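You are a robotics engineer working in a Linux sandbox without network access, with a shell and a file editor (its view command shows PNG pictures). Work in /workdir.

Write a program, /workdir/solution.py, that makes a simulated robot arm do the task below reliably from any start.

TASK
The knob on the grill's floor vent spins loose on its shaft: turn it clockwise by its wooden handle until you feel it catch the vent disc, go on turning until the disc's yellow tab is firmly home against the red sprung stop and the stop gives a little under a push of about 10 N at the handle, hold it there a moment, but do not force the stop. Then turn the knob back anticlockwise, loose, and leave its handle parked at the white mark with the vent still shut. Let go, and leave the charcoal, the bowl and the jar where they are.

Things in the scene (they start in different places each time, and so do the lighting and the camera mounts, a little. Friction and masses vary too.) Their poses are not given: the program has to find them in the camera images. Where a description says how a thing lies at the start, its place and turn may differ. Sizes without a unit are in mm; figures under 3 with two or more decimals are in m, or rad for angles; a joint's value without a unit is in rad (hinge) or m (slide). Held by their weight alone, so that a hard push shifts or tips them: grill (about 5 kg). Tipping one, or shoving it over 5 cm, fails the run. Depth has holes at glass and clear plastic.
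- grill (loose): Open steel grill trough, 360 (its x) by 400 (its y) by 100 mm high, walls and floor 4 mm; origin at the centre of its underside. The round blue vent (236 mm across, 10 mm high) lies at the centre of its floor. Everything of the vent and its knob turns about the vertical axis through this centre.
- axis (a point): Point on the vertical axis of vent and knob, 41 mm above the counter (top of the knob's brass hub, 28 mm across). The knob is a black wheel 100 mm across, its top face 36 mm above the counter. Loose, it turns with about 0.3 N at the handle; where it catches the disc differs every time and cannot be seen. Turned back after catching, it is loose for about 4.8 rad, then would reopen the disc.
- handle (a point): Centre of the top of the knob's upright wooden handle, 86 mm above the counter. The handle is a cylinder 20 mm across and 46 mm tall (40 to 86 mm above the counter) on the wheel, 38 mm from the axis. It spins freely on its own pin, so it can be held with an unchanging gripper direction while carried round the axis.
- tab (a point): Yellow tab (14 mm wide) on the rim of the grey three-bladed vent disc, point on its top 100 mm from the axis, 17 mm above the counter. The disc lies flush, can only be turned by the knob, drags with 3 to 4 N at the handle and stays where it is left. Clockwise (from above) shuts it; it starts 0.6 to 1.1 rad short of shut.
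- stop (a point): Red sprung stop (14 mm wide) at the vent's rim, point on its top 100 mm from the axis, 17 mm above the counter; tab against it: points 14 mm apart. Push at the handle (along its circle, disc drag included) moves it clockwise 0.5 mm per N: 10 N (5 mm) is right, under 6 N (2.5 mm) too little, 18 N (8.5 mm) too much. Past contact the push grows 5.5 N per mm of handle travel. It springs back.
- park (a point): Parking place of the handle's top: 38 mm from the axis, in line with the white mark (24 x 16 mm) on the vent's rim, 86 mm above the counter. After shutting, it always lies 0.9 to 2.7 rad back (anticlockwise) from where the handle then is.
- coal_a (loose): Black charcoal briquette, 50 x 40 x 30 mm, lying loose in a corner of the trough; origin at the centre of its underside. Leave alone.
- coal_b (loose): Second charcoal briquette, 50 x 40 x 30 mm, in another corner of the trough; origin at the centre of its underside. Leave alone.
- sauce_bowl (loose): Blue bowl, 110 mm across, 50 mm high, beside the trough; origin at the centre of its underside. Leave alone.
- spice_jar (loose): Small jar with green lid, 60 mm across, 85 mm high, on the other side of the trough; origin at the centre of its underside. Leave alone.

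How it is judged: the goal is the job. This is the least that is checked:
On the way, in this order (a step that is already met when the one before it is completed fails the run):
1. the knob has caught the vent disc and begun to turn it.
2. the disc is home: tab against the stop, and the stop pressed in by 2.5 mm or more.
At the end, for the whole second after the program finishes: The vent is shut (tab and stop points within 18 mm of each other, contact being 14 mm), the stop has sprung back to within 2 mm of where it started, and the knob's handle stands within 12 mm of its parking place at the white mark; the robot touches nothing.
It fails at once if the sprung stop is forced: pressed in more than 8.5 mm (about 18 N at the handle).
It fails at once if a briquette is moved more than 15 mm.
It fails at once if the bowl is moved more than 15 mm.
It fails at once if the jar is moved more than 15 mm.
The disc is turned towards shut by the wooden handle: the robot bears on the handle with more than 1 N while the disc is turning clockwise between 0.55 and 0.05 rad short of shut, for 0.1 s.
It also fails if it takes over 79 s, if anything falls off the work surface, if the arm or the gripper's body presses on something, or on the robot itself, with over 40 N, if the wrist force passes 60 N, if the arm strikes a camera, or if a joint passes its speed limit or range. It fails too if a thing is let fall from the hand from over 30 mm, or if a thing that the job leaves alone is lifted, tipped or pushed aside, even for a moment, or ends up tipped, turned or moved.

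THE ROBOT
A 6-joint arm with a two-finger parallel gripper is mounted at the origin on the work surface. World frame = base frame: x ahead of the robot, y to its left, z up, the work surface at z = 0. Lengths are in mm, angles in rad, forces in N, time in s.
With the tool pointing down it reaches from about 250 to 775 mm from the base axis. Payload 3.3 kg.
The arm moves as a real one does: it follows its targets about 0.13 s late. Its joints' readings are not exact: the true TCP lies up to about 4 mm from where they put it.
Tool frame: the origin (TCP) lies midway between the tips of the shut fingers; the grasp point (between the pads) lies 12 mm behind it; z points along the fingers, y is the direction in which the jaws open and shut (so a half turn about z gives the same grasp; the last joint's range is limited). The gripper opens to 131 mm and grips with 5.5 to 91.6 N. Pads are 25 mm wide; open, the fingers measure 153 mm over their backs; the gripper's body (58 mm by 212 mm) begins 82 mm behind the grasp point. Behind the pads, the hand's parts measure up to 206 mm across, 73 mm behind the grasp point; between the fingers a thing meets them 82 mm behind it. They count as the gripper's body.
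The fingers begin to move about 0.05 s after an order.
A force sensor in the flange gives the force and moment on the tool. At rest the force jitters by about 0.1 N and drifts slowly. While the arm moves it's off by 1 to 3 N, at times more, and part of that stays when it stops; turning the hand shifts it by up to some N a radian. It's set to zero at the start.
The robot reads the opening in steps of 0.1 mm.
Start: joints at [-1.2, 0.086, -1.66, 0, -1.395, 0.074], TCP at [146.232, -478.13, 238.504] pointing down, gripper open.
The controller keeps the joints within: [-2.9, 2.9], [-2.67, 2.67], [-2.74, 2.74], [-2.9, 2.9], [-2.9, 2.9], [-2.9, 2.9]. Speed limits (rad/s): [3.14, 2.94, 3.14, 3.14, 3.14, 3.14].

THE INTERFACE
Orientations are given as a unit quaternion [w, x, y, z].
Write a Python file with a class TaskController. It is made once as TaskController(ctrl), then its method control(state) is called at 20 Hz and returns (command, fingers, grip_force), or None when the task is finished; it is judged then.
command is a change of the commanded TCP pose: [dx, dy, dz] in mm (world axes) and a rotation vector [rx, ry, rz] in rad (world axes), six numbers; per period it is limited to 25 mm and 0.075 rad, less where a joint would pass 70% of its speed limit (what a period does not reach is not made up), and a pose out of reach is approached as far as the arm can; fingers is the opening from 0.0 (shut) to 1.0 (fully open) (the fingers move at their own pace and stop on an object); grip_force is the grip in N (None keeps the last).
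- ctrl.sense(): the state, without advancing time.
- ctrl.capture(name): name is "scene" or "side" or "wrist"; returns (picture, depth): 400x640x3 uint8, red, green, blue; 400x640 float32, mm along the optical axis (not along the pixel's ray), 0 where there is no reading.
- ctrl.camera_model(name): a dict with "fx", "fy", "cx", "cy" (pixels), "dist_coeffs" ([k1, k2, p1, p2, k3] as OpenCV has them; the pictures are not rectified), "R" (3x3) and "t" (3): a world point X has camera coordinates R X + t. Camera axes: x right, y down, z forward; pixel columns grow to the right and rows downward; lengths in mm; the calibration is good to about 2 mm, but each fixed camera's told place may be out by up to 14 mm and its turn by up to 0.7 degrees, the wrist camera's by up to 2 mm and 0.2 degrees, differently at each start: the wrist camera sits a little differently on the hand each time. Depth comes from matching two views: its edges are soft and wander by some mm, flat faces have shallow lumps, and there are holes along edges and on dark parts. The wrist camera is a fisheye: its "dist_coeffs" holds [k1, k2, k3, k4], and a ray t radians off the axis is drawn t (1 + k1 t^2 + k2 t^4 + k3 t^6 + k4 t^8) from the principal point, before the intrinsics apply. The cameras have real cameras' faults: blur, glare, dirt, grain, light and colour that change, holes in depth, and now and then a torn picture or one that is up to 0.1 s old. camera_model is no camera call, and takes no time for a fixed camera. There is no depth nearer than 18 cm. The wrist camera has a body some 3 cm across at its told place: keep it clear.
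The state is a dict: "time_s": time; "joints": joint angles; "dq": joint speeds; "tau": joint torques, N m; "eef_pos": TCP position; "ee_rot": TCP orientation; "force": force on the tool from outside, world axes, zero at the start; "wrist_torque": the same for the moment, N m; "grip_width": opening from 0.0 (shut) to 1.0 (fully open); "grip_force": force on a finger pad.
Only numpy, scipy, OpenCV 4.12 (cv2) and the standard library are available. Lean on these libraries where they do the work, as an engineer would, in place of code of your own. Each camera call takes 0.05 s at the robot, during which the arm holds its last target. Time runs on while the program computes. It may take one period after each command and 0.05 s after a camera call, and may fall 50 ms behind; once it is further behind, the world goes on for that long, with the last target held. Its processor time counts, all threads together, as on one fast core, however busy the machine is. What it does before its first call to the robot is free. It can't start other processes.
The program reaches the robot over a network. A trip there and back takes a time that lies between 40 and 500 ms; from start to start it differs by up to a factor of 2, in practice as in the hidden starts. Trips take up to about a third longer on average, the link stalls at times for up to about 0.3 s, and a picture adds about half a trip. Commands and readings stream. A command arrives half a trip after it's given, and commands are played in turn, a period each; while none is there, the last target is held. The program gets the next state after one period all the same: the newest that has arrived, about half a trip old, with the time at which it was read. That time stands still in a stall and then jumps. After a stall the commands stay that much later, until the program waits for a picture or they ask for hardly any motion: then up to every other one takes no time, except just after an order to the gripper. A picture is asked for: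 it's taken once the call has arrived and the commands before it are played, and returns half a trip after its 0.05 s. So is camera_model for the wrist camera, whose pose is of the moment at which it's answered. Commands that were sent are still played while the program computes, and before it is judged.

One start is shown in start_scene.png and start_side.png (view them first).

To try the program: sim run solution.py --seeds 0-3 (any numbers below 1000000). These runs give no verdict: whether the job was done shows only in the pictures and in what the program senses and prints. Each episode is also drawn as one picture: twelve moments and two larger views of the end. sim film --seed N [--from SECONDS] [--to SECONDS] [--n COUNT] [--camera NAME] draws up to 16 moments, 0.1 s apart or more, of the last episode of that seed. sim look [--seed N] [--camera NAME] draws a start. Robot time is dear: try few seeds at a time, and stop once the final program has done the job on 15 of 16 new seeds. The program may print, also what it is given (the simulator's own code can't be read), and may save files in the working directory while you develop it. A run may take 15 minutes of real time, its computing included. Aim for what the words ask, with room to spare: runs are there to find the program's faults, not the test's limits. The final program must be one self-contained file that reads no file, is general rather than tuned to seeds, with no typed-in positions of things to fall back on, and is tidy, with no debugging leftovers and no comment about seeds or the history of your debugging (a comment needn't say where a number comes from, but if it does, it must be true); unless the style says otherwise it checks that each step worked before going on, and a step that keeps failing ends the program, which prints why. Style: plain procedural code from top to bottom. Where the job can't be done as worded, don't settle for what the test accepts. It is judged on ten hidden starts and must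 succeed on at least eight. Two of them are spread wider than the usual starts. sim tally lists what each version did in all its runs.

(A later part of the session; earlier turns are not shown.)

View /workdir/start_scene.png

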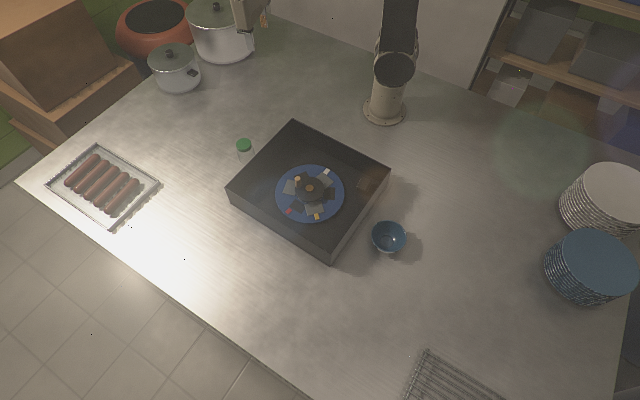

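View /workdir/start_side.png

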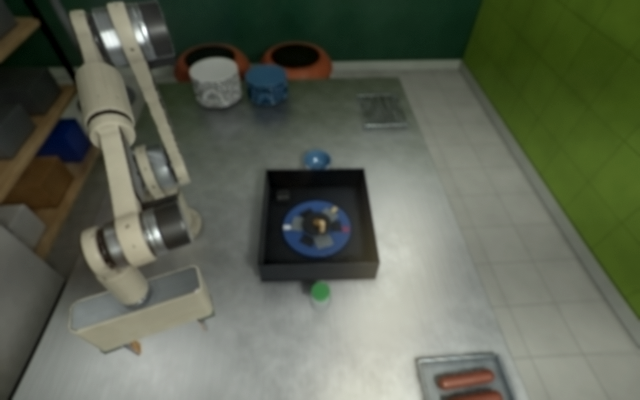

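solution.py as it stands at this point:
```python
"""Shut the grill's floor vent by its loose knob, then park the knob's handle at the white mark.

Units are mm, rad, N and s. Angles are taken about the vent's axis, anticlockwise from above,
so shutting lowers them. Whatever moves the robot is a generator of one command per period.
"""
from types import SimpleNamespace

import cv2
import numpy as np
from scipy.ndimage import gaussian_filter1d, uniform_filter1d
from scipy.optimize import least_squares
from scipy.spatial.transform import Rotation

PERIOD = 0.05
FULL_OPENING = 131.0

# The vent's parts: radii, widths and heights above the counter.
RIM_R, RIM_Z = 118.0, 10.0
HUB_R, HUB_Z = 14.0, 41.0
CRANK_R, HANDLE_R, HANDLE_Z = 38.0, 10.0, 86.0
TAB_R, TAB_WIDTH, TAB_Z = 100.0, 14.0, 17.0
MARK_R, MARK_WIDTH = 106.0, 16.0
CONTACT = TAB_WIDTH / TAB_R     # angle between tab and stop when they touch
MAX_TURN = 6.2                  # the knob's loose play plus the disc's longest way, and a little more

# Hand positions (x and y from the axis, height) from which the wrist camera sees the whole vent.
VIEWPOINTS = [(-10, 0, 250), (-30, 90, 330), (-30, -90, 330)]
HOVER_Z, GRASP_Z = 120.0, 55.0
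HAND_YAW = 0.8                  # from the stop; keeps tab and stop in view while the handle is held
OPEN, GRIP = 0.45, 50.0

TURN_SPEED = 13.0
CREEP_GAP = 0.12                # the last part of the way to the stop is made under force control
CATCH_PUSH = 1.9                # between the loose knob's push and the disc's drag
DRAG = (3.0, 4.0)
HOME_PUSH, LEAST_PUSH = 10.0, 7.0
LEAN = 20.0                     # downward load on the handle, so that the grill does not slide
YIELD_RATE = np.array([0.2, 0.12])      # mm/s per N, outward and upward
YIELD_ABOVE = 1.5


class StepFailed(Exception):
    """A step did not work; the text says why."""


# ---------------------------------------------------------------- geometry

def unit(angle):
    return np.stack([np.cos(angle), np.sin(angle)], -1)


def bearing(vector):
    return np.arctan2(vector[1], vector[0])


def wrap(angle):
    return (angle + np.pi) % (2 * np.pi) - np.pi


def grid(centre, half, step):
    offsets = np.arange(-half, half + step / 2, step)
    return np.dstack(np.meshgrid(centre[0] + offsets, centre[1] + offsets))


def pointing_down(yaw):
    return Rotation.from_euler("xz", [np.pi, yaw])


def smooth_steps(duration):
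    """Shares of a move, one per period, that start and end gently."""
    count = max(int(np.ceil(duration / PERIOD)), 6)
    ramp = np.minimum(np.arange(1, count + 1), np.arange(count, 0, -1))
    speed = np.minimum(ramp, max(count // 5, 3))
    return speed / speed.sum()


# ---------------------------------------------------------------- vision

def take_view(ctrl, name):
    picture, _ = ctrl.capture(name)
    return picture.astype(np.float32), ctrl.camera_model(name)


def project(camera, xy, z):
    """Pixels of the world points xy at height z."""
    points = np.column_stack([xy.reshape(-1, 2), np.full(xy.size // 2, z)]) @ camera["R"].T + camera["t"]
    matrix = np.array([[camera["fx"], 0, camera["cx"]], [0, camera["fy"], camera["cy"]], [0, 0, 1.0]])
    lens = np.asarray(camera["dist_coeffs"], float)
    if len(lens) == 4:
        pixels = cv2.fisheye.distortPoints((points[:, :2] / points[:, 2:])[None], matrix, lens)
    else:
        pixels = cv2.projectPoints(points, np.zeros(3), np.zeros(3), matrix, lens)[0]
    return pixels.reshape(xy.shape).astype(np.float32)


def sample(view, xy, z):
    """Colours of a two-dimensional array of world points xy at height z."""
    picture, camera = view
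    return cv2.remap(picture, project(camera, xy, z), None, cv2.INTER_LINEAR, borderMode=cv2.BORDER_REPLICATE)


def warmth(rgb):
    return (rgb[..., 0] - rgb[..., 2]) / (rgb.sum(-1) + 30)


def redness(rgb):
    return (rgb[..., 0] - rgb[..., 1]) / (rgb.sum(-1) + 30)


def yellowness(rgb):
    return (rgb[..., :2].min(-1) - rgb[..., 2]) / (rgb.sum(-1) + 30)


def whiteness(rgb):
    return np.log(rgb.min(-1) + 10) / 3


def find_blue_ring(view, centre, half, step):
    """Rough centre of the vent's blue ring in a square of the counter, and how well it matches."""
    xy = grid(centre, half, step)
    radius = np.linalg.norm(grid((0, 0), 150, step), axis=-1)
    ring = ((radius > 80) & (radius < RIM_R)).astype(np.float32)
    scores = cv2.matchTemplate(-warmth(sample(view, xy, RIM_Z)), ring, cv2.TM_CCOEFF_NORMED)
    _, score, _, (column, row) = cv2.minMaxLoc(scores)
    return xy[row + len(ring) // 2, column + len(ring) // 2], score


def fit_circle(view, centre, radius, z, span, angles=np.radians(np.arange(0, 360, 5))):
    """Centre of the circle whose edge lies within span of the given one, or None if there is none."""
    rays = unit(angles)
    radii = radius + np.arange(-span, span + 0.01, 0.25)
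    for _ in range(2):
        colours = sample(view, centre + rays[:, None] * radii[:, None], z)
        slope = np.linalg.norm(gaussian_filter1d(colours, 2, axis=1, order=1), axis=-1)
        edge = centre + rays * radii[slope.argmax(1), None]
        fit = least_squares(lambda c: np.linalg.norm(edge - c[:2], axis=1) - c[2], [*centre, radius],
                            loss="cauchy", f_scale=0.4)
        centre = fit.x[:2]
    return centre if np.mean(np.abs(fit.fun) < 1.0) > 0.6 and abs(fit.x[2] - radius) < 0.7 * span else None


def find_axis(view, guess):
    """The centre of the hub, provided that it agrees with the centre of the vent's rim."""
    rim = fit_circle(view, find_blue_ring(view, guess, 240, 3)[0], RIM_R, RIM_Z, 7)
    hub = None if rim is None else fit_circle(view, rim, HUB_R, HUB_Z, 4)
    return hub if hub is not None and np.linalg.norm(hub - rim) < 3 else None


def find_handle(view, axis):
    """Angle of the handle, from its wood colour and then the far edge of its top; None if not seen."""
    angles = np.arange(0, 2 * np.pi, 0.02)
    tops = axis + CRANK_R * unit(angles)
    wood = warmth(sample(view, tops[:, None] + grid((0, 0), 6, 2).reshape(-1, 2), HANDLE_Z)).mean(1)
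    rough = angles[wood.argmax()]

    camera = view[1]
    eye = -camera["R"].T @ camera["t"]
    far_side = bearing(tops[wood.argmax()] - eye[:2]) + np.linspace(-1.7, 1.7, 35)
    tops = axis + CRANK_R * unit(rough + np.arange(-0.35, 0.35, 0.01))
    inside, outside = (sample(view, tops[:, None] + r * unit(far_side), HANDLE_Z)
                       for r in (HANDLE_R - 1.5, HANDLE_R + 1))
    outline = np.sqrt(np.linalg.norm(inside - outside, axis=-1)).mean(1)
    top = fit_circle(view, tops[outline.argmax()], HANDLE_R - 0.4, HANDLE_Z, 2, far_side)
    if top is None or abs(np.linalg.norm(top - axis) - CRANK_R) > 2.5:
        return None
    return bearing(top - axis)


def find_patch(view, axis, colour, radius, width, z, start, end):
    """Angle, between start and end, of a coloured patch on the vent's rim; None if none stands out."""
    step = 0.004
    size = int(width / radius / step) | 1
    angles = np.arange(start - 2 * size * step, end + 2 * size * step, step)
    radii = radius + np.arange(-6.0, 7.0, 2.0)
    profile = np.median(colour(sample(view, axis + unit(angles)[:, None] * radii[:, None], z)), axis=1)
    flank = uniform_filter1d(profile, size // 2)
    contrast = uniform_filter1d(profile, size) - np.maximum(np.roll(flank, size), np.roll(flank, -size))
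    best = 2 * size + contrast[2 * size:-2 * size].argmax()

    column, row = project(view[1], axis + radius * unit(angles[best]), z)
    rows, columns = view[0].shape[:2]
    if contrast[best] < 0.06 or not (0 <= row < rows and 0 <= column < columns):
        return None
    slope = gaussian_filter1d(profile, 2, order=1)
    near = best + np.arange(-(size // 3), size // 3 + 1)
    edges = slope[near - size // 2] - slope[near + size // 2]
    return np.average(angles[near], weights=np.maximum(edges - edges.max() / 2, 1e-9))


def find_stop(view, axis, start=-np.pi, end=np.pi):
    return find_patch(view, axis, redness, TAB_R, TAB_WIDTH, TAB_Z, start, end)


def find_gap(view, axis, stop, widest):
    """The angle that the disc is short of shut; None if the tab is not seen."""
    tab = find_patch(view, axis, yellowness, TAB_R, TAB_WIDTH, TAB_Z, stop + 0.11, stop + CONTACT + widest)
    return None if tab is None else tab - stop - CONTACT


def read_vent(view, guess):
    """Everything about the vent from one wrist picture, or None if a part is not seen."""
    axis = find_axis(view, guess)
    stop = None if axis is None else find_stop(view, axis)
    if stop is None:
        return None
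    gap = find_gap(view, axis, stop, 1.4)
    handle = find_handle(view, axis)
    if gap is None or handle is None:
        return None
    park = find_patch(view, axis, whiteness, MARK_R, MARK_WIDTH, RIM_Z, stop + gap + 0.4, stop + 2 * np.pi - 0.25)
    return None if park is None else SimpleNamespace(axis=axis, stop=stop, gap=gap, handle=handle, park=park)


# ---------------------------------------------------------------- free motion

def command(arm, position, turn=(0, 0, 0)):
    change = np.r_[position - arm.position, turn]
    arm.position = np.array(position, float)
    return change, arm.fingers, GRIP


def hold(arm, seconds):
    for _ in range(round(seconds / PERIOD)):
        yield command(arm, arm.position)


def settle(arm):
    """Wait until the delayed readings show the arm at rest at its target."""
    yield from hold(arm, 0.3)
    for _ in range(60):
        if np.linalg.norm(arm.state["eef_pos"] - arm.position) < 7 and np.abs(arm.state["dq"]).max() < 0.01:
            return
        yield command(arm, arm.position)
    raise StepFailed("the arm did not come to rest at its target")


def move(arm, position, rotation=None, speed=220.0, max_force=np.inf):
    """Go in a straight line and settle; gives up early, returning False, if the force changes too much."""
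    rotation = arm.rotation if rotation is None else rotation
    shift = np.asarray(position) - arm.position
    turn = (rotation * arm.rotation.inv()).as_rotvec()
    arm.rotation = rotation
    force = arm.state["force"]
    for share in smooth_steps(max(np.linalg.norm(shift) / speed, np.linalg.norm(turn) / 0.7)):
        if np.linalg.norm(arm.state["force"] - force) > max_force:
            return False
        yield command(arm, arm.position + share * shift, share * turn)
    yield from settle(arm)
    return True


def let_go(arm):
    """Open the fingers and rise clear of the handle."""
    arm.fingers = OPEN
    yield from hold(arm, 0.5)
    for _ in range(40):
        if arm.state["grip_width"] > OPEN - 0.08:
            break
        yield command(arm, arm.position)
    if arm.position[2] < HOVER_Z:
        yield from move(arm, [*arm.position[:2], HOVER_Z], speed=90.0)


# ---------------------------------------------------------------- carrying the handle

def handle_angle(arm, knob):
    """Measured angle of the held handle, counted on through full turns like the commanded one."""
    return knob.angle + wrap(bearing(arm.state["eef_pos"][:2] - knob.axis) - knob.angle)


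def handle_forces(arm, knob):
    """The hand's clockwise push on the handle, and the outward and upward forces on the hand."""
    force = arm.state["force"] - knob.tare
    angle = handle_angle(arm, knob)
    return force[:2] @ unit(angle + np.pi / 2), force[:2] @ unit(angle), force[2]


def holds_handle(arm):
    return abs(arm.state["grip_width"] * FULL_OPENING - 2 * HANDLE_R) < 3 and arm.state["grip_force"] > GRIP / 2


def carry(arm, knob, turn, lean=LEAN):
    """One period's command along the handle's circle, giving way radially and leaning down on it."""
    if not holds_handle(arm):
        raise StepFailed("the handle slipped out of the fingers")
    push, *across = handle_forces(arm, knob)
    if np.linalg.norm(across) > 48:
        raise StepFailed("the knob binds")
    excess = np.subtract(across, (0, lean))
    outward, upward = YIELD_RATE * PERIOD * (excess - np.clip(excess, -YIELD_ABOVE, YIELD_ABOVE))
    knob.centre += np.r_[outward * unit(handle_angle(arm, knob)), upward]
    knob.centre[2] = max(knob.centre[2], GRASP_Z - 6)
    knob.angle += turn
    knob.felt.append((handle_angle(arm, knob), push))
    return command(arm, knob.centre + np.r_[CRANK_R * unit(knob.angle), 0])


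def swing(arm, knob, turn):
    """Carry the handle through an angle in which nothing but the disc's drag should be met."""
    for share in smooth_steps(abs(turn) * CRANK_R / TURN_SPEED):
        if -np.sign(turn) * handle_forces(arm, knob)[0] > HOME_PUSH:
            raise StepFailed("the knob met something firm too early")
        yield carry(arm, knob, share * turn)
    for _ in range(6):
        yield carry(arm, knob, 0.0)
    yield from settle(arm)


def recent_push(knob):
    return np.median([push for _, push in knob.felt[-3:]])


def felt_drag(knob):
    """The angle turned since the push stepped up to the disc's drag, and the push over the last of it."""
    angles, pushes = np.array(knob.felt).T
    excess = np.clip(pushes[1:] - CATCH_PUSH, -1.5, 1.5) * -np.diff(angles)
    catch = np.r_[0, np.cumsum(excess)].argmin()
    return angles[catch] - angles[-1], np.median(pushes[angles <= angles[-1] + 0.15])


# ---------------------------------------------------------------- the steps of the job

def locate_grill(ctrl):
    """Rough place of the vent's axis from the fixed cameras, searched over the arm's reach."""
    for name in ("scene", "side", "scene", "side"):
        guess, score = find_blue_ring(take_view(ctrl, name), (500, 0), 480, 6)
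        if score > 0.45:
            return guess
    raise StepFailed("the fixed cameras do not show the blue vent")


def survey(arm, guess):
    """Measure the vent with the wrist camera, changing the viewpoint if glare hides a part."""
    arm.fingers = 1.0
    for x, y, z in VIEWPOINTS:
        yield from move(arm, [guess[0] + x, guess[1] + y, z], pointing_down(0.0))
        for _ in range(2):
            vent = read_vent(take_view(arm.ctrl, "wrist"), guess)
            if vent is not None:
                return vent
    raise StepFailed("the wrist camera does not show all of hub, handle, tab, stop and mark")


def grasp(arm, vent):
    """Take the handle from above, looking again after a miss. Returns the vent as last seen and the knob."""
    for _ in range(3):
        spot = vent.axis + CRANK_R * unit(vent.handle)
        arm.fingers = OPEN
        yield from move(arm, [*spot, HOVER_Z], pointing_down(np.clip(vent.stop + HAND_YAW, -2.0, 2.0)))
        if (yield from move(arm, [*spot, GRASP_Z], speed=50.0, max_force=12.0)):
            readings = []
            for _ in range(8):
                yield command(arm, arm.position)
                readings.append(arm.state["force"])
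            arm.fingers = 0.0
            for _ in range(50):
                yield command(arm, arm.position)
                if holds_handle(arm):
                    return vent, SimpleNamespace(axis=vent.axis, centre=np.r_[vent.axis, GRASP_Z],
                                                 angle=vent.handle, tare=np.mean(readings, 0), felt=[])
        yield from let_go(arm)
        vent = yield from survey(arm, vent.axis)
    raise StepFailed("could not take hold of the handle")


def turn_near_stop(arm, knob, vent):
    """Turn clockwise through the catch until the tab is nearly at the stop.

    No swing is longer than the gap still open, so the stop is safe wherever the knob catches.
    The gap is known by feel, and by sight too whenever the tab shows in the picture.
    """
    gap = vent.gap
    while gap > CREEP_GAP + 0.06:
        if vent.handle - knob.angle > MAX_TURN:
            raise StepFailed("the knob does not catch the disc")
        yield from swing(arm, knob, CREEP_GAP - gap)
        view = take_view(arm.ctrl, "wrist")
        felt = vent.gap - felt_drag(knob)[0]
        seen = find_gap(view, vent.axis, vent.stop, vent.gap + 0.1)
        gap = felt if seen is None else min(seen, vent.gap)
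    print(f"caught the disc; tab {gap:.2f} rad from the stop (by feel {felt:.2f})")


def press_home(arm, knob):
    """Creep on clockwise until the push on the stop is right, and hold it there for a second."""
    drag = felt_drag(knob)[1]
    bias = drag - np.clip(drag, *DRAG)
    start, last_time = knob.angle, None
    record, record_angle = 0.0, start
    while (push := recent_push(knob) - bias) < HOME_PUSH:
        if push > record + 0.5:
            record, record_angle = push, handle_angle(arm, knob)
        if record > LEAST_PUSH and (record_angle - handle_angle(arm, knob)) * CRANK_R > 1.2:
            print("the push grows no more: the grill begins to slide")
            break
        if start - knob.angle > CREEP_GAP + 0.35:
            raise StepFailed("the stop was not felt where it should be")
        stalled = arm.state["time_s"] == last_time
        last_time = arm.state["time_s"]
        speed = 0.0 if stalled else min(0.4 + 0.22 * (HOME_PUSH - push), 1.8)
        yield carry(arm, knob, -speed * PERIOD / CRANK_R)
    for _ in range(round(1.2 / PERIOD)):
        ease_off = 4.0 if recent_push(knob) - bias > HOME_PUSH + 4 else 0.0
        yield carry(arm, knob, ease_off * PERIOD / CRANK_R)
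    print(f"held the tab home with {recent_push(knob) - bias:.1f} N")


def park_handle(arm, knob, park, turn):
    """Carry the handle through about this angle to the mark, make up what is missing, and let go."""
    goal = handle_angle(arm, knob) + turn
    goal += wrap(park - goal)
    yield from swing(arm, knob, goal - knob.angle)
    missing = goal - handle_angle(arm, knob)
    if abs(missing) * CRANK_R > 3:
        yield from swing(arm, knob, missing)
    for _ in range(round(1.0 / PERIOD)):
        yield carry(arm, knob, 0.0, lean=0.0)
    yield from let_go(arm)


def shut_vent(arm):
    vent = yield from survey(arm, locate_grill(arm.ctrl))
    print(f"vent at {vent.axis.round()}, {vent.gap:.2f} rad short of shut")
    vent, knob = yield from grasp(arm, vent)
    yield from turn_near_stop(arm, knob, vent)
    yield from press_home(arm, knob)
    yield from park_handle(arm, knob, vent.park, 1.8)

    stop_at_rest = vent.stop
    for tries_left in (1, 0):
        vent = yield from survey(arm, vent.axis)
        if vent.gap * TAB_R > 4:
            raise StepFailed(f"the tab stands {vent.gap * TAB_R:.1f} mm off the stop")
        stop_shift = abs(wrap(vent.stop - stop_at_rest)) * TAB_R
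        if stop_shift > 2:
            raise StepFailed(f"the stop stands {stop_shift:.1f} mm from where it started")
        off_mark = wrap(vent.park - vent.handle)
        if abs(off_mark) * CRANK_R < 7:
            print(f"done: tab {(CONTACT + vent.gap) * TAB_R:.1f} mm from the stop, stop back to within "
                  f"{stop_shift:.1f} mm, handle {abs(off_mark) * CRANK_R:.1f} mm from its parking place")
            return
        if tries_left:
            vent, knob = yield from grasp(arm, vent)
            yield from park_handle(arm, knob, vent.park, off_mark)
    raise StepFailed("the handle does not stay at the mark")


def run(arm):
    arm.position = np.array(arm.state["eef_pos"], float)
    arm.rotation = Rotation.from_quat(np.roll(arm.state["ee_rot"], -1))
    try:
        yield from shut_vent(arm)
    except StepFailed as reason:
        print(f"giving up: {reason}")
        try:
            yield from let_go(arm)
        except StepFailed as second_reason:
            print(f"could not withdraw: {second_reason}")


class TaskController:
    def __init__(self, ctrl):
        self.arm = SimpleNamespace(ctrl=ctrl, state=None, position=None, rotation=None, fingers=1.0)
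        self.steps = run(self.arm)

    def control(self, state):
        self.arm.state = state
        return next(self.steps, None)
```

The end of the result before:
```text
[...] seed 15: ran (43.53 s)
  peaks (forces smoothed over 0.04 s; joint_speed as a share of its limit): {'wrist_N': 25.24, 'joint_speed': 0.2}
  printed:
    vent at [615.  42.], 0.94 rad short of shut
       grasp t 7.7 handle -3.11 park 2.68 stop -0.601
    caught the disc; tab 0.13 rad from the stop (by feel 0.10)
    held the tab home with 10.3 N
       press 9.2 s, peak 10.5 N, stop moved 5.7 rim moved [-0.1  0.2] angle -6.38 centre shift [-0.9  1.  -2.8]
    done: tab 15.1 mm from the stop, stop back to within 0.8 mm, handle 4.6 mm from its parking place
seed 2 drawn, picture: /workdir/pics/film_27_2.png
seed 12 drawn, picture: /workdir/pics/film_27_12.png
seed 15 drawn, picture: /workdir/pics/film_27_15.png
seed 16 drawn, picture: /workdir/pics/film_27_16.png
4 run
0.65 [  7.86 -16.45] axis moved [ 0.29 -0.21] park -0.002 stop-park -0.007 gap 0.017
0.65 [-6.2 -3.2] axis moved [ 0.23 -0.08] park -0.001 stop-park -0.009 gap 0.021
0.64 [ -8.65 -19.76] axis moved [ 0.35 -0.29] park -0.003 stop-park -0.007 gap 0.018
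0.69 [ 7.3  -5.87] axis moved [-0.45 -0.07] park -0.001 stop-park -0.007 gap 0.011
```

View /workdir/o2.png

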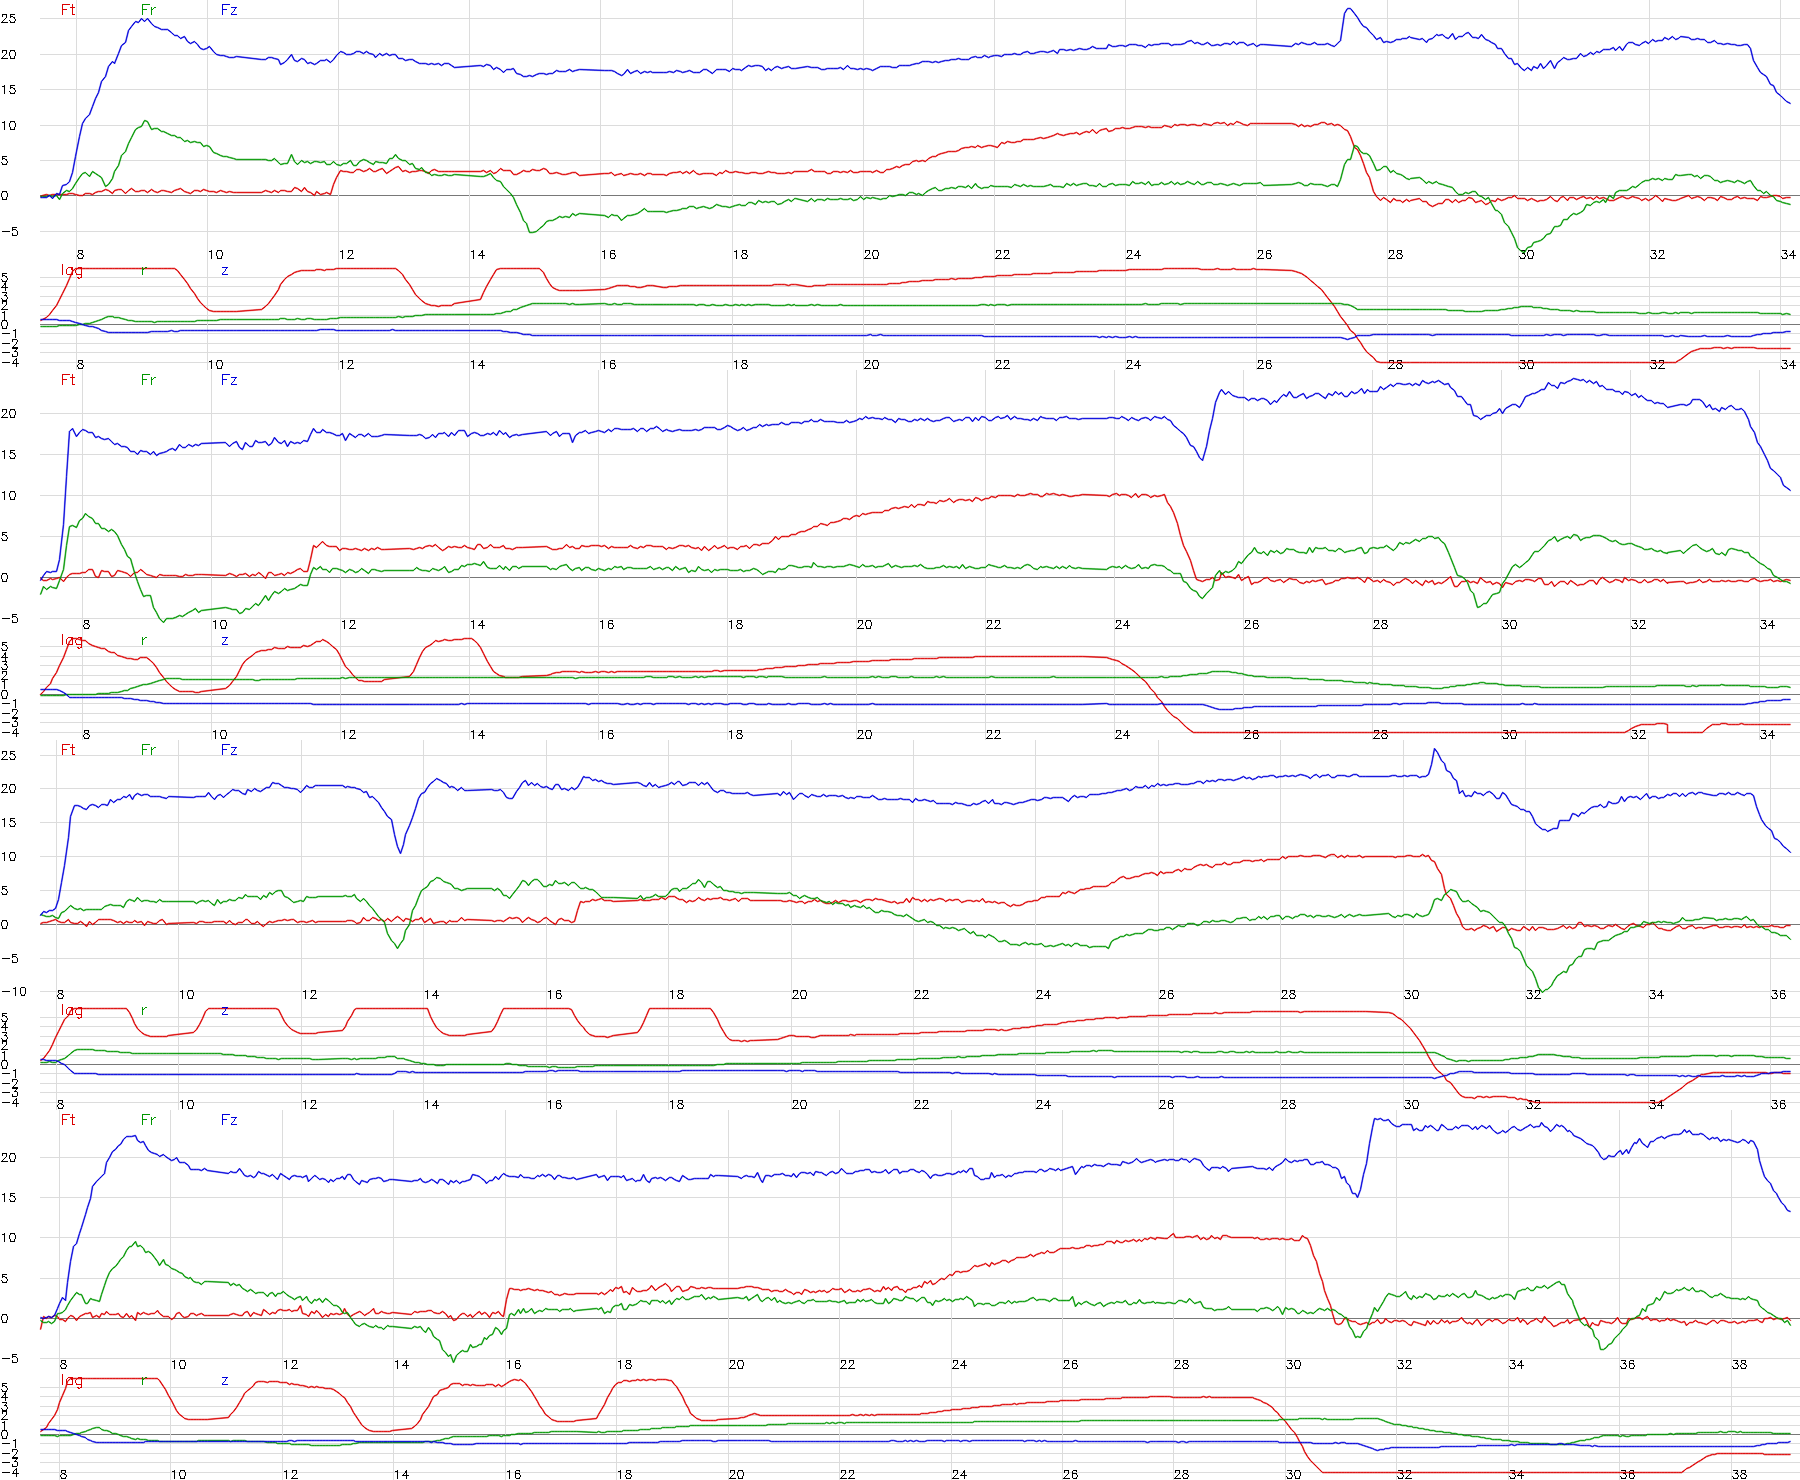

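```bash
cd /workdir; python3 - <<'E'
s=open('solution.py').read()
s=s.replace("def carry(arm, knob, turn, lean=LEAN):","def carry(arm, knob, turn):").replace("(0, lean))","(0, knob.lean))")
s=s.replace("""SimpleNamespace(axis=vent.axis, centre=np.r_[vent.axis, GRASP_Z],
                                                 angle=vent.handle, tare""","""SimpleNamespace(axis=vent.axis, centre=np.r_[vent.axis, GRASP_Z], lean=LEAN,
                                                 angle=vent.handle, tare""")
s=s.replace("""    missing = goal - handle_angle(arm, knob)
    if abs(missing) * CRANK_R > 3:
        yield from swing(arm, knob, missing)
    for _ in range(round(1.0 / PERIOD)):
        yield carry(arm, knob, 0.0, lean=0.0)
""","""    knob.lean = 0.0
    for _ in range(round(1.5 / PERIOD)):
        yield carry(arm, knob, 0.0)
    missing = goal - handle_angle(arm, knob)
    if abs(missing) * CRANK_R > 2:
        yield from swing(arm, knob, missing)
""")
s=s.replace("arm.position) < 7 and","arm.position) < 12 and")
s=s.replace("""    gap = vent.gap
    while""","""    gap = felt = vent.gap
    while""")
s=s.replace("Carry the handle through about this angle to the mark, make up what is missing, and let go.","Carry the handle through about this angle to the mark, unload it, make up what is missing, let go.")
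open('solution.py','w').write(s)
E
sim run solution.py --seeds 100-107 | grep -v drawn
```

```text
seed 100: ran (46.42 s)
  peaks (forces smoothed over 0.04 s; joint_speed as a share of its limit): {'wrist_N': 24.37, 'joint_speed': 0.2}
  printed:
    vent at [530. -67.], 0.60 rad short of shut
    caught the disc; tab 0.12 rad from the stop (by feel 0.12)
    held the tab home with 10.3 N
    done: tab 15.5 mm from the stop, stop back to within 0.9 mm, handle 0.8 mm from its parking place
seed 101: ran (49.52 s)
  peaks (forces smoothed over 0.04 s; joint_speed as a share of its limit): {'wrist_N': 26.82, 'joint_speed': 0.27}
  printed:
    vent at [582.  73.], 0.84 rad short of shut
    caught the disc; tab 0.12 rad from the stop (by feel 0.10)
    held the tab home with 10.1 N
    done: tab 15.4 mm from the stop, stop back to within 0.7 mm, handle 1.6 mm from its parking place
seed 102: ran (38.89 s)
  peaks (forces smoothed over 0.04 s; joint_speed as a share of its limit): {'wrist_N': 27.58, 'joint_speed': 0.2}
  printed:
    vent at [522. -71.], 0.65 rad short of shut
    caught the disc; tab 0.13 rad from the stop (by feel 0.13)
    held the tab home with 10.3 N
    done: tab 15.0 mm from the stop, stop back to within 0.8 mm, handle 1.7 mm from its parking place
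seed 103: ran (35.87 s)
  peaks (forces smoothed over 0.04 s; joint_speed as a share of its limit): {'wrist_N': 28.5, 'joint_speed': 0.28}
  printed:
    vent at [ 494. -151.], 1.00 rad short of shut
    caught the disc; tab 0.13 rad from the stop (by feel 0.09)
    held the tab home with 10.3 N
    done: tab 15.1 mm from the stop, stop back to within 0.6 mm, handle 2.4 mm from its parking place
seed 104: ran (37.96 s)
  peaks (forces smoothed over 0.04 s; joint_speed as a share of its limit): {'wrist_N': 27.54, 'joint_speed': 0.2}
  printed:
    vent at [555. -30.], 0.82 rad short of shut
    caught the disc; tab 0.16 rad from the stop (by feel 0.12)
    held the tab home with 9.8 N
    done: tab 16.0 mm from the stop, stop back to within 1.0 mm, handle 2.3 mm from its parking place
seed 105: ran (40.53 s)
  peaks (forces smoothed over 0.04 s; joint_speed as a share of its limit): {'wrist_N': 24.89, 'joint_speed': 0.26}
  printed:
    vent at [478. 169.], 0.74 rad short of shut
    caught the disc; tab 0.12 rad from the stop (by feel 0.14)
    held the tab home with 10.2 N
    done: tab 14.4 mm from the stop, stop back to within 0.7 mm, handle 1.4 mm from its parking place
seed 106: ran (43.13 s)
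  peaks (forces smoothed over 0.04 s; joint_speed as a share of its limit): {'wrist_N': 26.58, 'joint_speed': 0.26}
  printed:
    vent at [511. -15.], 1.08 rad short of shut
    caught the disc; tab 0.12 rad from the stop (by feel 0.07)
    held the tab home with 9.7 N
    done: tab 15.3 mm from the stop, stop back to within 0.6 mm, handle 2.9 mm from its parking place
seed 107: ran (45.52 s)
  peaks (forces smoothed over 0.04 s; joint_speed as a share of its limit): {'wrist_N': 31.86, 'joint_speed': 0.28}
  printed:
    vent at [497.  11.], 0.95 rad short of shut
    caught the disc; tab 0.11 rad from the stop (by feel 0.12)
    held the tab home with 10.0 N
    done: tab 14.6 mm from the stop, stop back to within 0.8 mm, handle 0.1 mm from its parking place
8 run
```

```bash
cd /workdir; sim run solution.py --seeds 108-115; sim tally solution.py; python3 - <<'E'
import glob,cv2,numpy as np,os
T=[]
for s in range(100,116):
    f=max(glob.glob(f'pics/film_*_{s}.png'),key=os.path.getmtime); T.append(cv2.resize(cv2.imread(f)[675:,:600],(480,360)))
cv2.imwrite('o.png',np.vstack([np.hstack(T[i:i+4]) for i in range(0,16,4)]))
E
```

View /workdir/o.png

```bash
cd /workdir; sed -n '1,42p;/carrying the handle/,$p' solution.py
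```

```text
seed 108: ran (46.63 s)
  peaks (forces smoothed over 0.04 s; joint_speed as a share of its limit): {'wrist_N': 27.43, 'joint_speed': 0.27}
  printed:
    vent at [568. -19.], 1.07 rad short of shut
    caught the disc; tab 0.15 rad from the stop (by feel 0.13)
    held the tab home with 10.2 N
    done: tab 15.2 mm from the stop, stop back to within 0.7 mm, handle 1.6 mm from its parking place
seed 109: ran (39.66 s)
  peaks (forces smoothed over 0.04 s; joint_speed as a share of its limit): {'wrist_N': 31.0, 'joint_speed': 0.29}
  printed:
    vent at [583. 149.], 0.82 rad short of shut
    caught the disc; tab 0.10 rad from the stop (by feel 0.13)
    held the tab home with 10.0 N
    done: tab 15.1 mm from the stop, stop back to within 0.9 mm, handle 0.8 mm from its parking place
seed 110: ran (47.53 s)
  peaks (forces smoothed over 0.04 s; joint_speed as a share of its limit): {'wrist_N': 27.35, 'joint_speed': 0.28}
  printed:
    vent at [600.  17.], 0.68 rad short of shut
    caught the disc; tab 0.17 rad from the stop (by feel 0.16)
    held the tab home with 10.4 N
    done: tab 16.0 mm from the stop, stop back to within 0.8 mm, handle 1.7 mm from its parking place
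seed 111: ran (39.31 s)
  peaks (forces smoothed over 0.04 s; joint_speed as a share of its limit): {'wrist_N': 28.42, 'joint_speed': 0.25}
  printed:
    vent at [ 603. -142.], 0.67 rad short of shut
    caught the disc; tab 0.14 rad from the stop (by feel 0.12)
    held the tab home with 10.3 N
    done: tab 15.8 mm from the stop, stop back to within 1.0 mm, handle 0.1 mm from its parking place
seed 112: ran (44.06 s)
  peaks (forces smoothed over 0.04 s; joint_speed as a share of its limit): {'wrist_N': 27.36, 'joint_speed': 0.24}
  printed:
    vent at [501.  93.], 1.05 rad short of shut
    caught the disc; tab 0.15 rad from the stop (by feel 0.16)
    held the tab home with 10.2 N
    done: tab 15.3 mm from the stop, stop back to within 0.7 mm, handle 0.1 mm from its parking place
seed 113: ran (37.58 s)
  peaks (forces smoothed over 0.04 s; joint_speed as a share of its limit): {'wrist_N': 28.19, 'joint_speed': 0.27}
  printed:
    vent at [504.  30.], 0.67 rad short of shut
    caught the disc; tab 0.13 rad from the stop (by feel 0.11)
    held the tab home with 10.2 N
    done: tab 15.0 mm from the stop, stop back to within 0.7 mm, handle 0.2 mm from its parking place
seed 114: ran (43.89 s)
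  peaks (forces smoothed over 0.04 s; joint_speed as a share of its limit): {'wrist_N': 24.48, 'joint_speed': 0.29}
  printed:
    vent at [499. -84.], 0.86 rad short of shut
    caught the disc; tab 0.12 rad from the stop (by feel 0.12)
    held the tab home with 10.2 N
    done: tab 15.2 mm from the stop, stop back to within 0.4 mm, handle 1.2 mm from its parking place
seed 115: ran (40.08 s)
  peaks (forces smoothed over 0.04 s; joint_speed as a share of its limit): {'wrist_N': 25.83, 'joint_speed': 0.26}
  printed:
    vent at [555. -59.], 0.99 rad short of shut
    caught the disc; tab 0.10 rad from the stop (by feel 0.08)
    held the tab home with 10.2 N
    done: tab 14.9 mm from the stop, stop back to within 0.6 mm, handle 0.1 mm from its parking place
seed 108 drawn, picture: /workdir/pics/film_43_108.png
seed 109 drawn, picture: /workdir/pics/film_43_109.png
seed 110 drawn, picture: /workdir/pics/film_43_110.png
seed 111 drawn, picture: /workdir/pics/film_43_111.png
seed 112 drawn, picture: /workdir/pics/film_43_112.png
seed 113 drawn, picture: /workdir/pics/film_43_113.png
seed 114 drawn, picture: /workdir/pics/film_43_114.png
seed 115 drawn, picture: /workdir/pics/film_43_115.png
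8 run
version 1, probe0.py: 2 runs, on seeds 0-1; peak wrist force 0 N, highest fall 0 mm, largest shift of a thing to be left alone 0 mm
version 2, probe1.py: 6 runs, on seeds 0-5; peak wrist force 2 N, highest fall 0 mm, largest shift of a thing to be left alone 0 mm
version 3, probe2.py: 3 runs, on seeds 0-2; peak wrist force 23 N, highest fall 0 mm, largest shift of a thing to be left alone 0 mm
version 4, dev.py: 4 runs, on seeds 0-3; peak wrist force 18 N, highest fall 0 mm, largest shift of a thing to be left alone 1 mm
version 5, devf.py: 2 runs, on seeds 10-11; peak wrist force 17 N, highest fall 0 mm, largest shift of a thing to be left alone 1 mm
version 6, dev.py: 6 runs, on seeds 12-17; peak wrist force 18 N, highest fall 0 mm, largest shift of a thing to be left alone 2 mm
version 7, dev.py: 4 runs, on seeds 2,12,15-16; peak wrist force 28 N, highest fall 0 mm, largest shift of a thing to be left alone 0 mm
version 8, solution.py as it stands: 16 runs, on seeds 100-115; peak wrist force 32 N, highest fall 0 mm, largest shift of a thing to be left alone 1 mm
```

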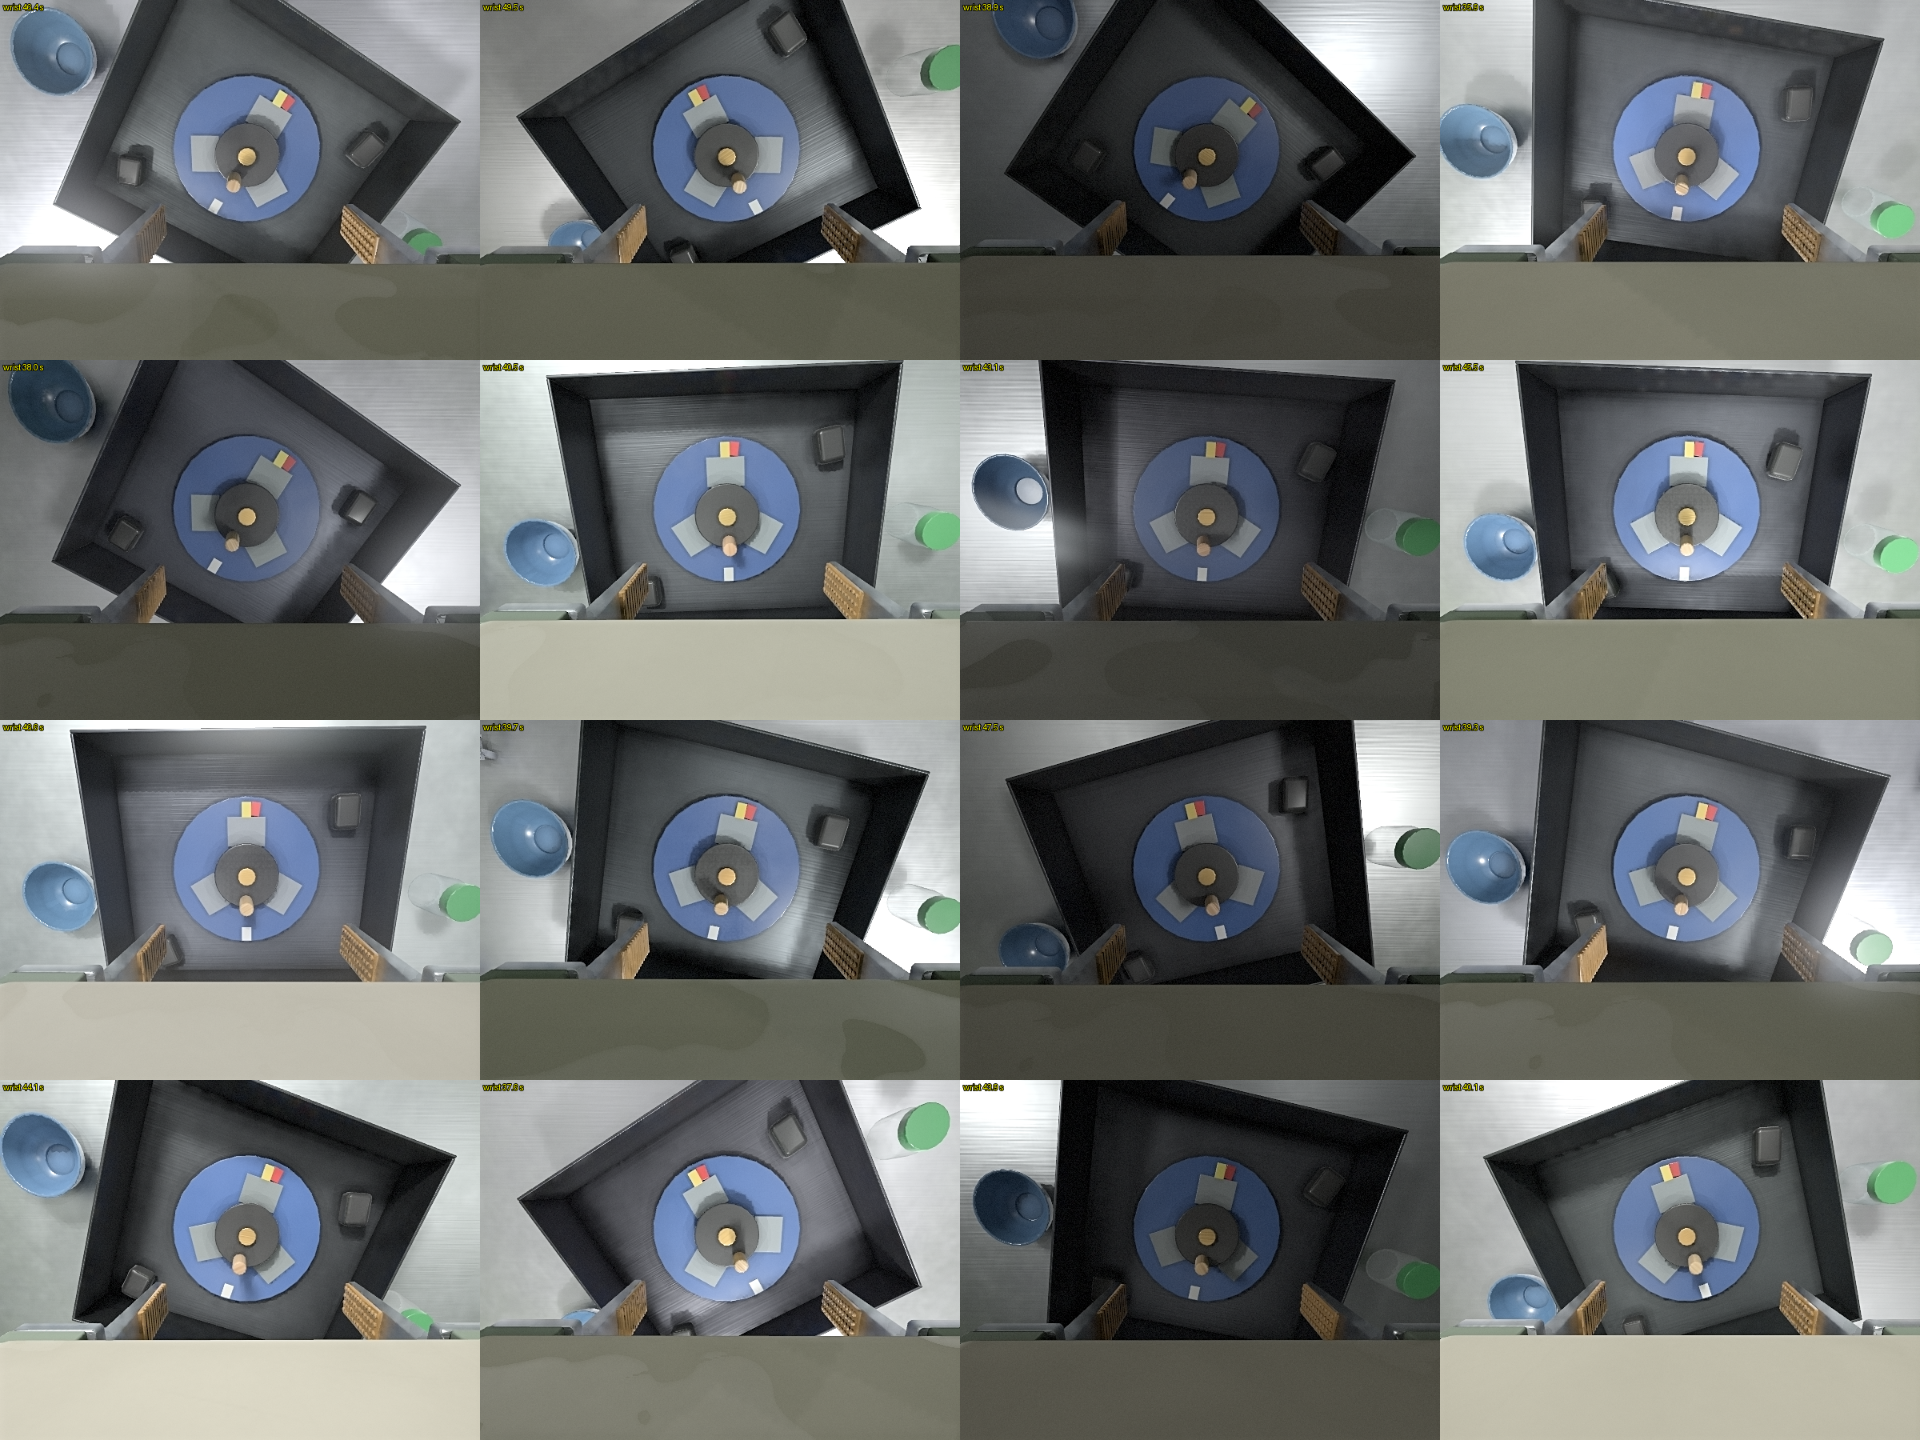

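```text
"""Shut the grill's floor vent by its loose knob, then park the knob's handle at the white mark.

Units are mm, rad, N and s. Angles are taken about the vent's axis, anticlockwise from above,
so shutting lowers them. Whatever moves the robot is a generator of one command per period.
"""
from types import SimpleNamespace

import cv2
import numpy as np
from scipy.ndimage import gaussian_filter1d, uniform_filter1d
from scipy.optimize import least_squares
from scipy.spatial.transform import Rotation

PERIOD = 0.05
FULL_OPENING = 131.0

# The vent's parts: radii, widths and heights above the counter.
RIM_R, RIM_Z = 118.0, 10.0
HUB_R, HUB_Z = 14.0, 41.0
CRANK_R, HANDLE_R, HANDLE_Z = 38.0, 10.0, 86.0
TAB_R, TAB_WIDTH, TAB_Z = 100.0, 14.0, 17.0
MARK_R, MARK_WIDTH = 106.0, 16.0
CONTACT = TAB_WIDTH / TAB_R     # angle between tab and stop when they touch
MAX_TURN = 6.2                  # the knob's loose play plus the disc's longest way, and a little more

# Hand positions (x and y from the axis, height) from which the wrist camera sees the whole vent.
VIEWPOINTS = [(-10, 0, 250), (-30, 90, 330), (-30, -90, 330)]
HOVER_Z, GRASP_Z = 120.0, 55.0
HAND_YAW = 0.8                  # from the stop; keeps tab and stop in view while the handle is held
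OPEN, GRIP = 0.45, 50.0

TURN_SPEED = 13.0
CREEP_GAP = 0.12                # the last part of the way to the stop is made under force control
CATCH_PUSH = 1.9                # between the loose knob's push and the disc's drag
DRAG = (3.0, 4.0)
HOME_PUSH, LEAST_PUSH = 10.0, 7.0
LEAN = 20.0                     # downward load on the handle, so that the grill does not slide
YIELD_RATE = np.array([0.2, 0.12])      # mm/s per N, outward and upward
YIELD_ABOVE = 1.5


class StepFailed(Exception):
# ---------------------------------------------------------------- carrying the handle

def handle_angle(arm, knob):
    """Measured angle of the held handle, counted on through full turns like the commanded one."""
    return knob.angle + wrap(bearing(arm.state["eef_pos"][:2] - knob.axis) - knob.angle)


def handle_forces(arm, knob):
    """The hand's clockwise push on the handle, and the outward and upward forces on the hand."""
    force = arm.state["force"] - knob.tare
    angle = handle_angle(arm, knob)
    return force[:2] @ unit(angle + np.pi / 2), force[:2] @ unit(angle), force[2]


def holds_handle(arm):
    return abs(arm.state["grip_width"] * FULL_OPENING - 2 * HANDLE_R) < 3 and arm.state["grip_force"] > GRIP / 2


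def carry(arm, knob, turn):
    """One period's command along the handle's circle, giving way radially and leaning down on it."""
    if not holds_handle(arm):
        raise StepFailed("the handle slipped out of the fingers")
    push, *across = handle_forces(arm, knob)
    if np.linalg.norm(across) > 48:
        raise StepFailed("the knob binds")
    excess = np.subtract(across, (0, knob.lean))
    outward, upward = YIELD_RATE * PERIOD * (excess - np.clip(excess, -YIELD_ABOVE, YIELD_ABOVE))
    knob.centre += np.r_[outward * unit(handle_angle(arm, knob)), upward]
    knob.centre[2] = max(knob.centre[2], GRASP_Z - 6)
    knob.angle += turn
    knob.felt.append((handle_angle(arm, knob), push))
    return command(arm, knob.centre + np.r_[CRANK_R * unit(knob.angle), 0])


def swing(arm, knob, turn):
    """Carry the handle through an angle in which nothing but the disc's drag should be met."""
    for share in smooth_steps(abs(turn) * CRANK_R / TURN_SPEED):
        if -np.sign(turn) * handle_forces(arm, knob)[0] > HOME_PUSH:
            raise StepFailed("the knob met something firm too early")
        yield carry(arm, knob, share * turn)
    for _ in range(6):
        yield carry(arm, knob, 0.0)
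    yield from settle(arm)


def recent_push(knob):
    return np.median([push for _, push in knob.felt[-3:]])


def felt_drag(knob):
    """The angle turned since the push stepped up to the disc's drag, and the push over the last of it."""
    angles, pushes = np.array(knob.felt).T
    excess = np.clip(pushes[1:] - CATCH_PUSH, -1.5, 1.5) * -np.diff(angles)
    catch = np.r_[0, np.cumsum(excess)].argmin()
    return angles[catch] - angles[-1], np.median(pushes[angles <= angles[-1] + 0.15])


# ---------------------------------------------------------------- the steps of the job

def locate_grill(ctrl):
    """Rough place of the vent's axis from the fixed cameras, searched over the arm's reach."""
    for name in ("scene", "side", "scene", "side"):
        guess, score = find_blue_ring(take_view(ctrl, name), (500, 0), 480, 6)
        if score > 0.45:
            return guess
    raise StepFailed("the fixed cameras do not show the blue vent")


def survey(arm, guess):
    """Measure the vent with the wrist camera, changing the viewpoint if glare hides a part."""
    arm.fingers = 1.0
    for x, y, z in VIEWPOINTS:
        yield from move(arm, [guess[0] + x, guess[1] + y, z], pointing_down(0.0))
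        for _ in range(2):
            vent = read_vent(take_view(arm.ctrl, "wrist"), guess)
            if vent is not None:
                return vent
    raise StepFailed("the wrist camera does not show all of hub, handle, tab, stop and mark")


def grasp(arm, vent):
    """Take the handle from above, looking again after a miss. Returns the vent as last seen and the knob."""
    for _ in range(3):
        spot = vent.axis + CRANK_R * unit(vent.handle)
        arm.fingers = OPEN
        yield from move(arm, [*spot, HOVER_Z], pointing_down(np.clip(vent.stop + HAND_YAW, -2.0, 2.0)))
        if (yield from move(arm, [*spot, GRASP_Z], speed=50.0, max_force=12.0)):
            readings = []
            for _ in range(8):
                yield command(arm, arm.position)
                readings.append(arm.state["force"])
            arm.fingers = 0.0
            for _ in range(50):
                yield command(arm, arm.position)
                if holds_handle(arm):
                    return vent, SimpleNamespace(axis=vent.axis, centre=np.r_[vent.axis, GRASP_Z], lean=LEAN,
                                                 angle=vent.handle, tare=np.mean(readings, 0), felt=[])
        yield from let_go(arm)
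        vent = yield from survey(arm, vent.axis)
    raise StepFailed("could not take hold of the handle")


def turn_near_stop(arm, knob, vent):
    """Turn clockwise through the catch until the tab is nearly at the stop.

    No swing is longer than the gap still open, so the stop is safe wherever the knob catches.
    The gap is known by feel, and by sight too whenever the tab shows in the picture.
    """
    gap = felt = vent.gap
    while gap > CREEP_GAP + 0.06:
        if vent.handle - knob.angle > MAX_TURN:
            raise StepFailed("the knob does not catch the disc")
        yield from swing(arm, knob, CREEP_GAP - gap)
        view = take_view(arm.ctrl, "wrist")
        felt = vent.gap - felt_drag(knob)[0]
        seen = find_gap(view, vent.axis, vent.stop, vent.gap + 0.1)
        gap = felt if seen is None else min(seen, vent.gap)
    print(f"caught the disc; tab {gap:.2f} rad from the stop (by feel {felt:.2f})")


def press_home(arm, knob):
    """Creep on clockwise until the push on the stop is right, and hold it there for a second."""
    drag = felt_drag(knob)[1]
    bias = drag - np.clip(drag, *DRAG)
    start, last_time = knob.angle, None
    record, record_angle = 0.0, start
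    while (push := recent_push(knob) - bias) < HOME_PUSH:
        if push > record + 0.5:
            record, record_angle = push, handle_angle(arm, knob)
        if record > LEAST_PUSH and (record_angle - handle_angle(arm, knob)) * CRANK_R > 1.2:
            print("the push grows no more: the grill begins to slide")
            break
        if start - knob.angle > CREEP_GAP + 0.35:
            raise StepFailed("the stop was not felt where it should be")
        stalled = arm.state["time_s"] == last_time
        last_time = arm.state["time_s"]
        speed = 0.0 if stalled else min(0.4 + 0.22 * (HOME_PUSH - push), 1.8)
        yield carry(arm, knob, -speed * PERIOD / CRANK_R)
    for _ in range(round(1.2 / PERIOD)):
        ease_off = 4.0 if recent_push(knob) - bias > HOME_PUSH + 4 else 0.0
        yield carry(arm, knob, ease_off * PERIOD / CRANK_R)
    print(f"held the tab home with {recent_push(knob) - bias:.1f} N")


def park_handle(arm, knob, park, turn):
    """Carry the handle through about this angle to the mark, unload it, make up what is missing, let go."""
    goal = handle_angle(arm, knob) + turn
    goal += wrap(park - goal)
    yield from swing(arm, knob, goal - knob.angle)
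    knob.lean = 0.0
    for _ in range(round(1.5 / PERIOD)):
        yield carry(arm, knob, 0.0)
    missing = goal - handle_angle(arm, knob)
    if abs(missing) * CRANK_R > 2:
        yield from swing(arm, knob, missing)
    yield from let_go(arm)


def shut_vent(arm):
    vent = yield from survey(arm, locate_grill(arm.ctrl))
    print(f"vent at {vent.axis.round()}, {vent.gap:.2f} rad short of shut")
    vent, knob = yield from grasp(arm, vent)
    yield from turn_near_stop(arm, knob, vent)
    yield from press_home(arm, knob)
    yield from park_handle(arm, knob, vent.park, 1.8)

    stop_at_rest = vent.stop
    for tries_left in (1, 0):
        vent = yield from survey(arm, vent.axis)
        if vent.gap * TAB_R > 4:
            raise StepFailed(f"the tab stands {vent.gap * TAB_R:.1f} mm off the stop")
        stop_shift = abs(wrap(vent.stop - stop_at_rest)) * TAB_R
        if stop_shift > 2:
            raise StepFailed(f"the stop stands {stop_shift:.1f} mm from where it started")
        off_mark = wrap(vent.park - vent.handle)
        if abs(off_mark) * CRANK_R < 7:
            print(f"done: tab {(CONTACT + vent.gap) * TAB_R:.1f} mm from the stop, stop back to within "
                  f"{stop_shift:.1f} mm, handle {abs(off_mark) * CRANK_R:.1f} mm from its parking place")
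            return
        if tries_left:
            vent, knob = yield from grasp(arm, vent)
            yield from park_handle(arm, knob, vent.park, off_mark)
    raise StepFailed("the handle does not stay at the mark")


def run(arm):
    arm.position = np.array(arm.state["eef_pos"], float)
    arm.rotation = Rotation.from_quat(np.roll(arm.state["ee_rot"], -1))
    try:
        yield from shut_vent(arm)
    except StepFailed as reason:
        print(f"giving up: {reason}")
        try:
            yield from let_go(arm)
        except StepFailed as second_reason:
            print(f"could not withdraw: {second_reason}")


class TaskController:
    def __init__(self, ctrl):
        self.arm = SimpleNamespace(ctrl=ctrl, state=None, position=None, rotation=None, fingers=1.0)
        self.steps = run(self.arm)

    def control(self, state):
        self.arm.state = state
        return next(self.steps, None)
```

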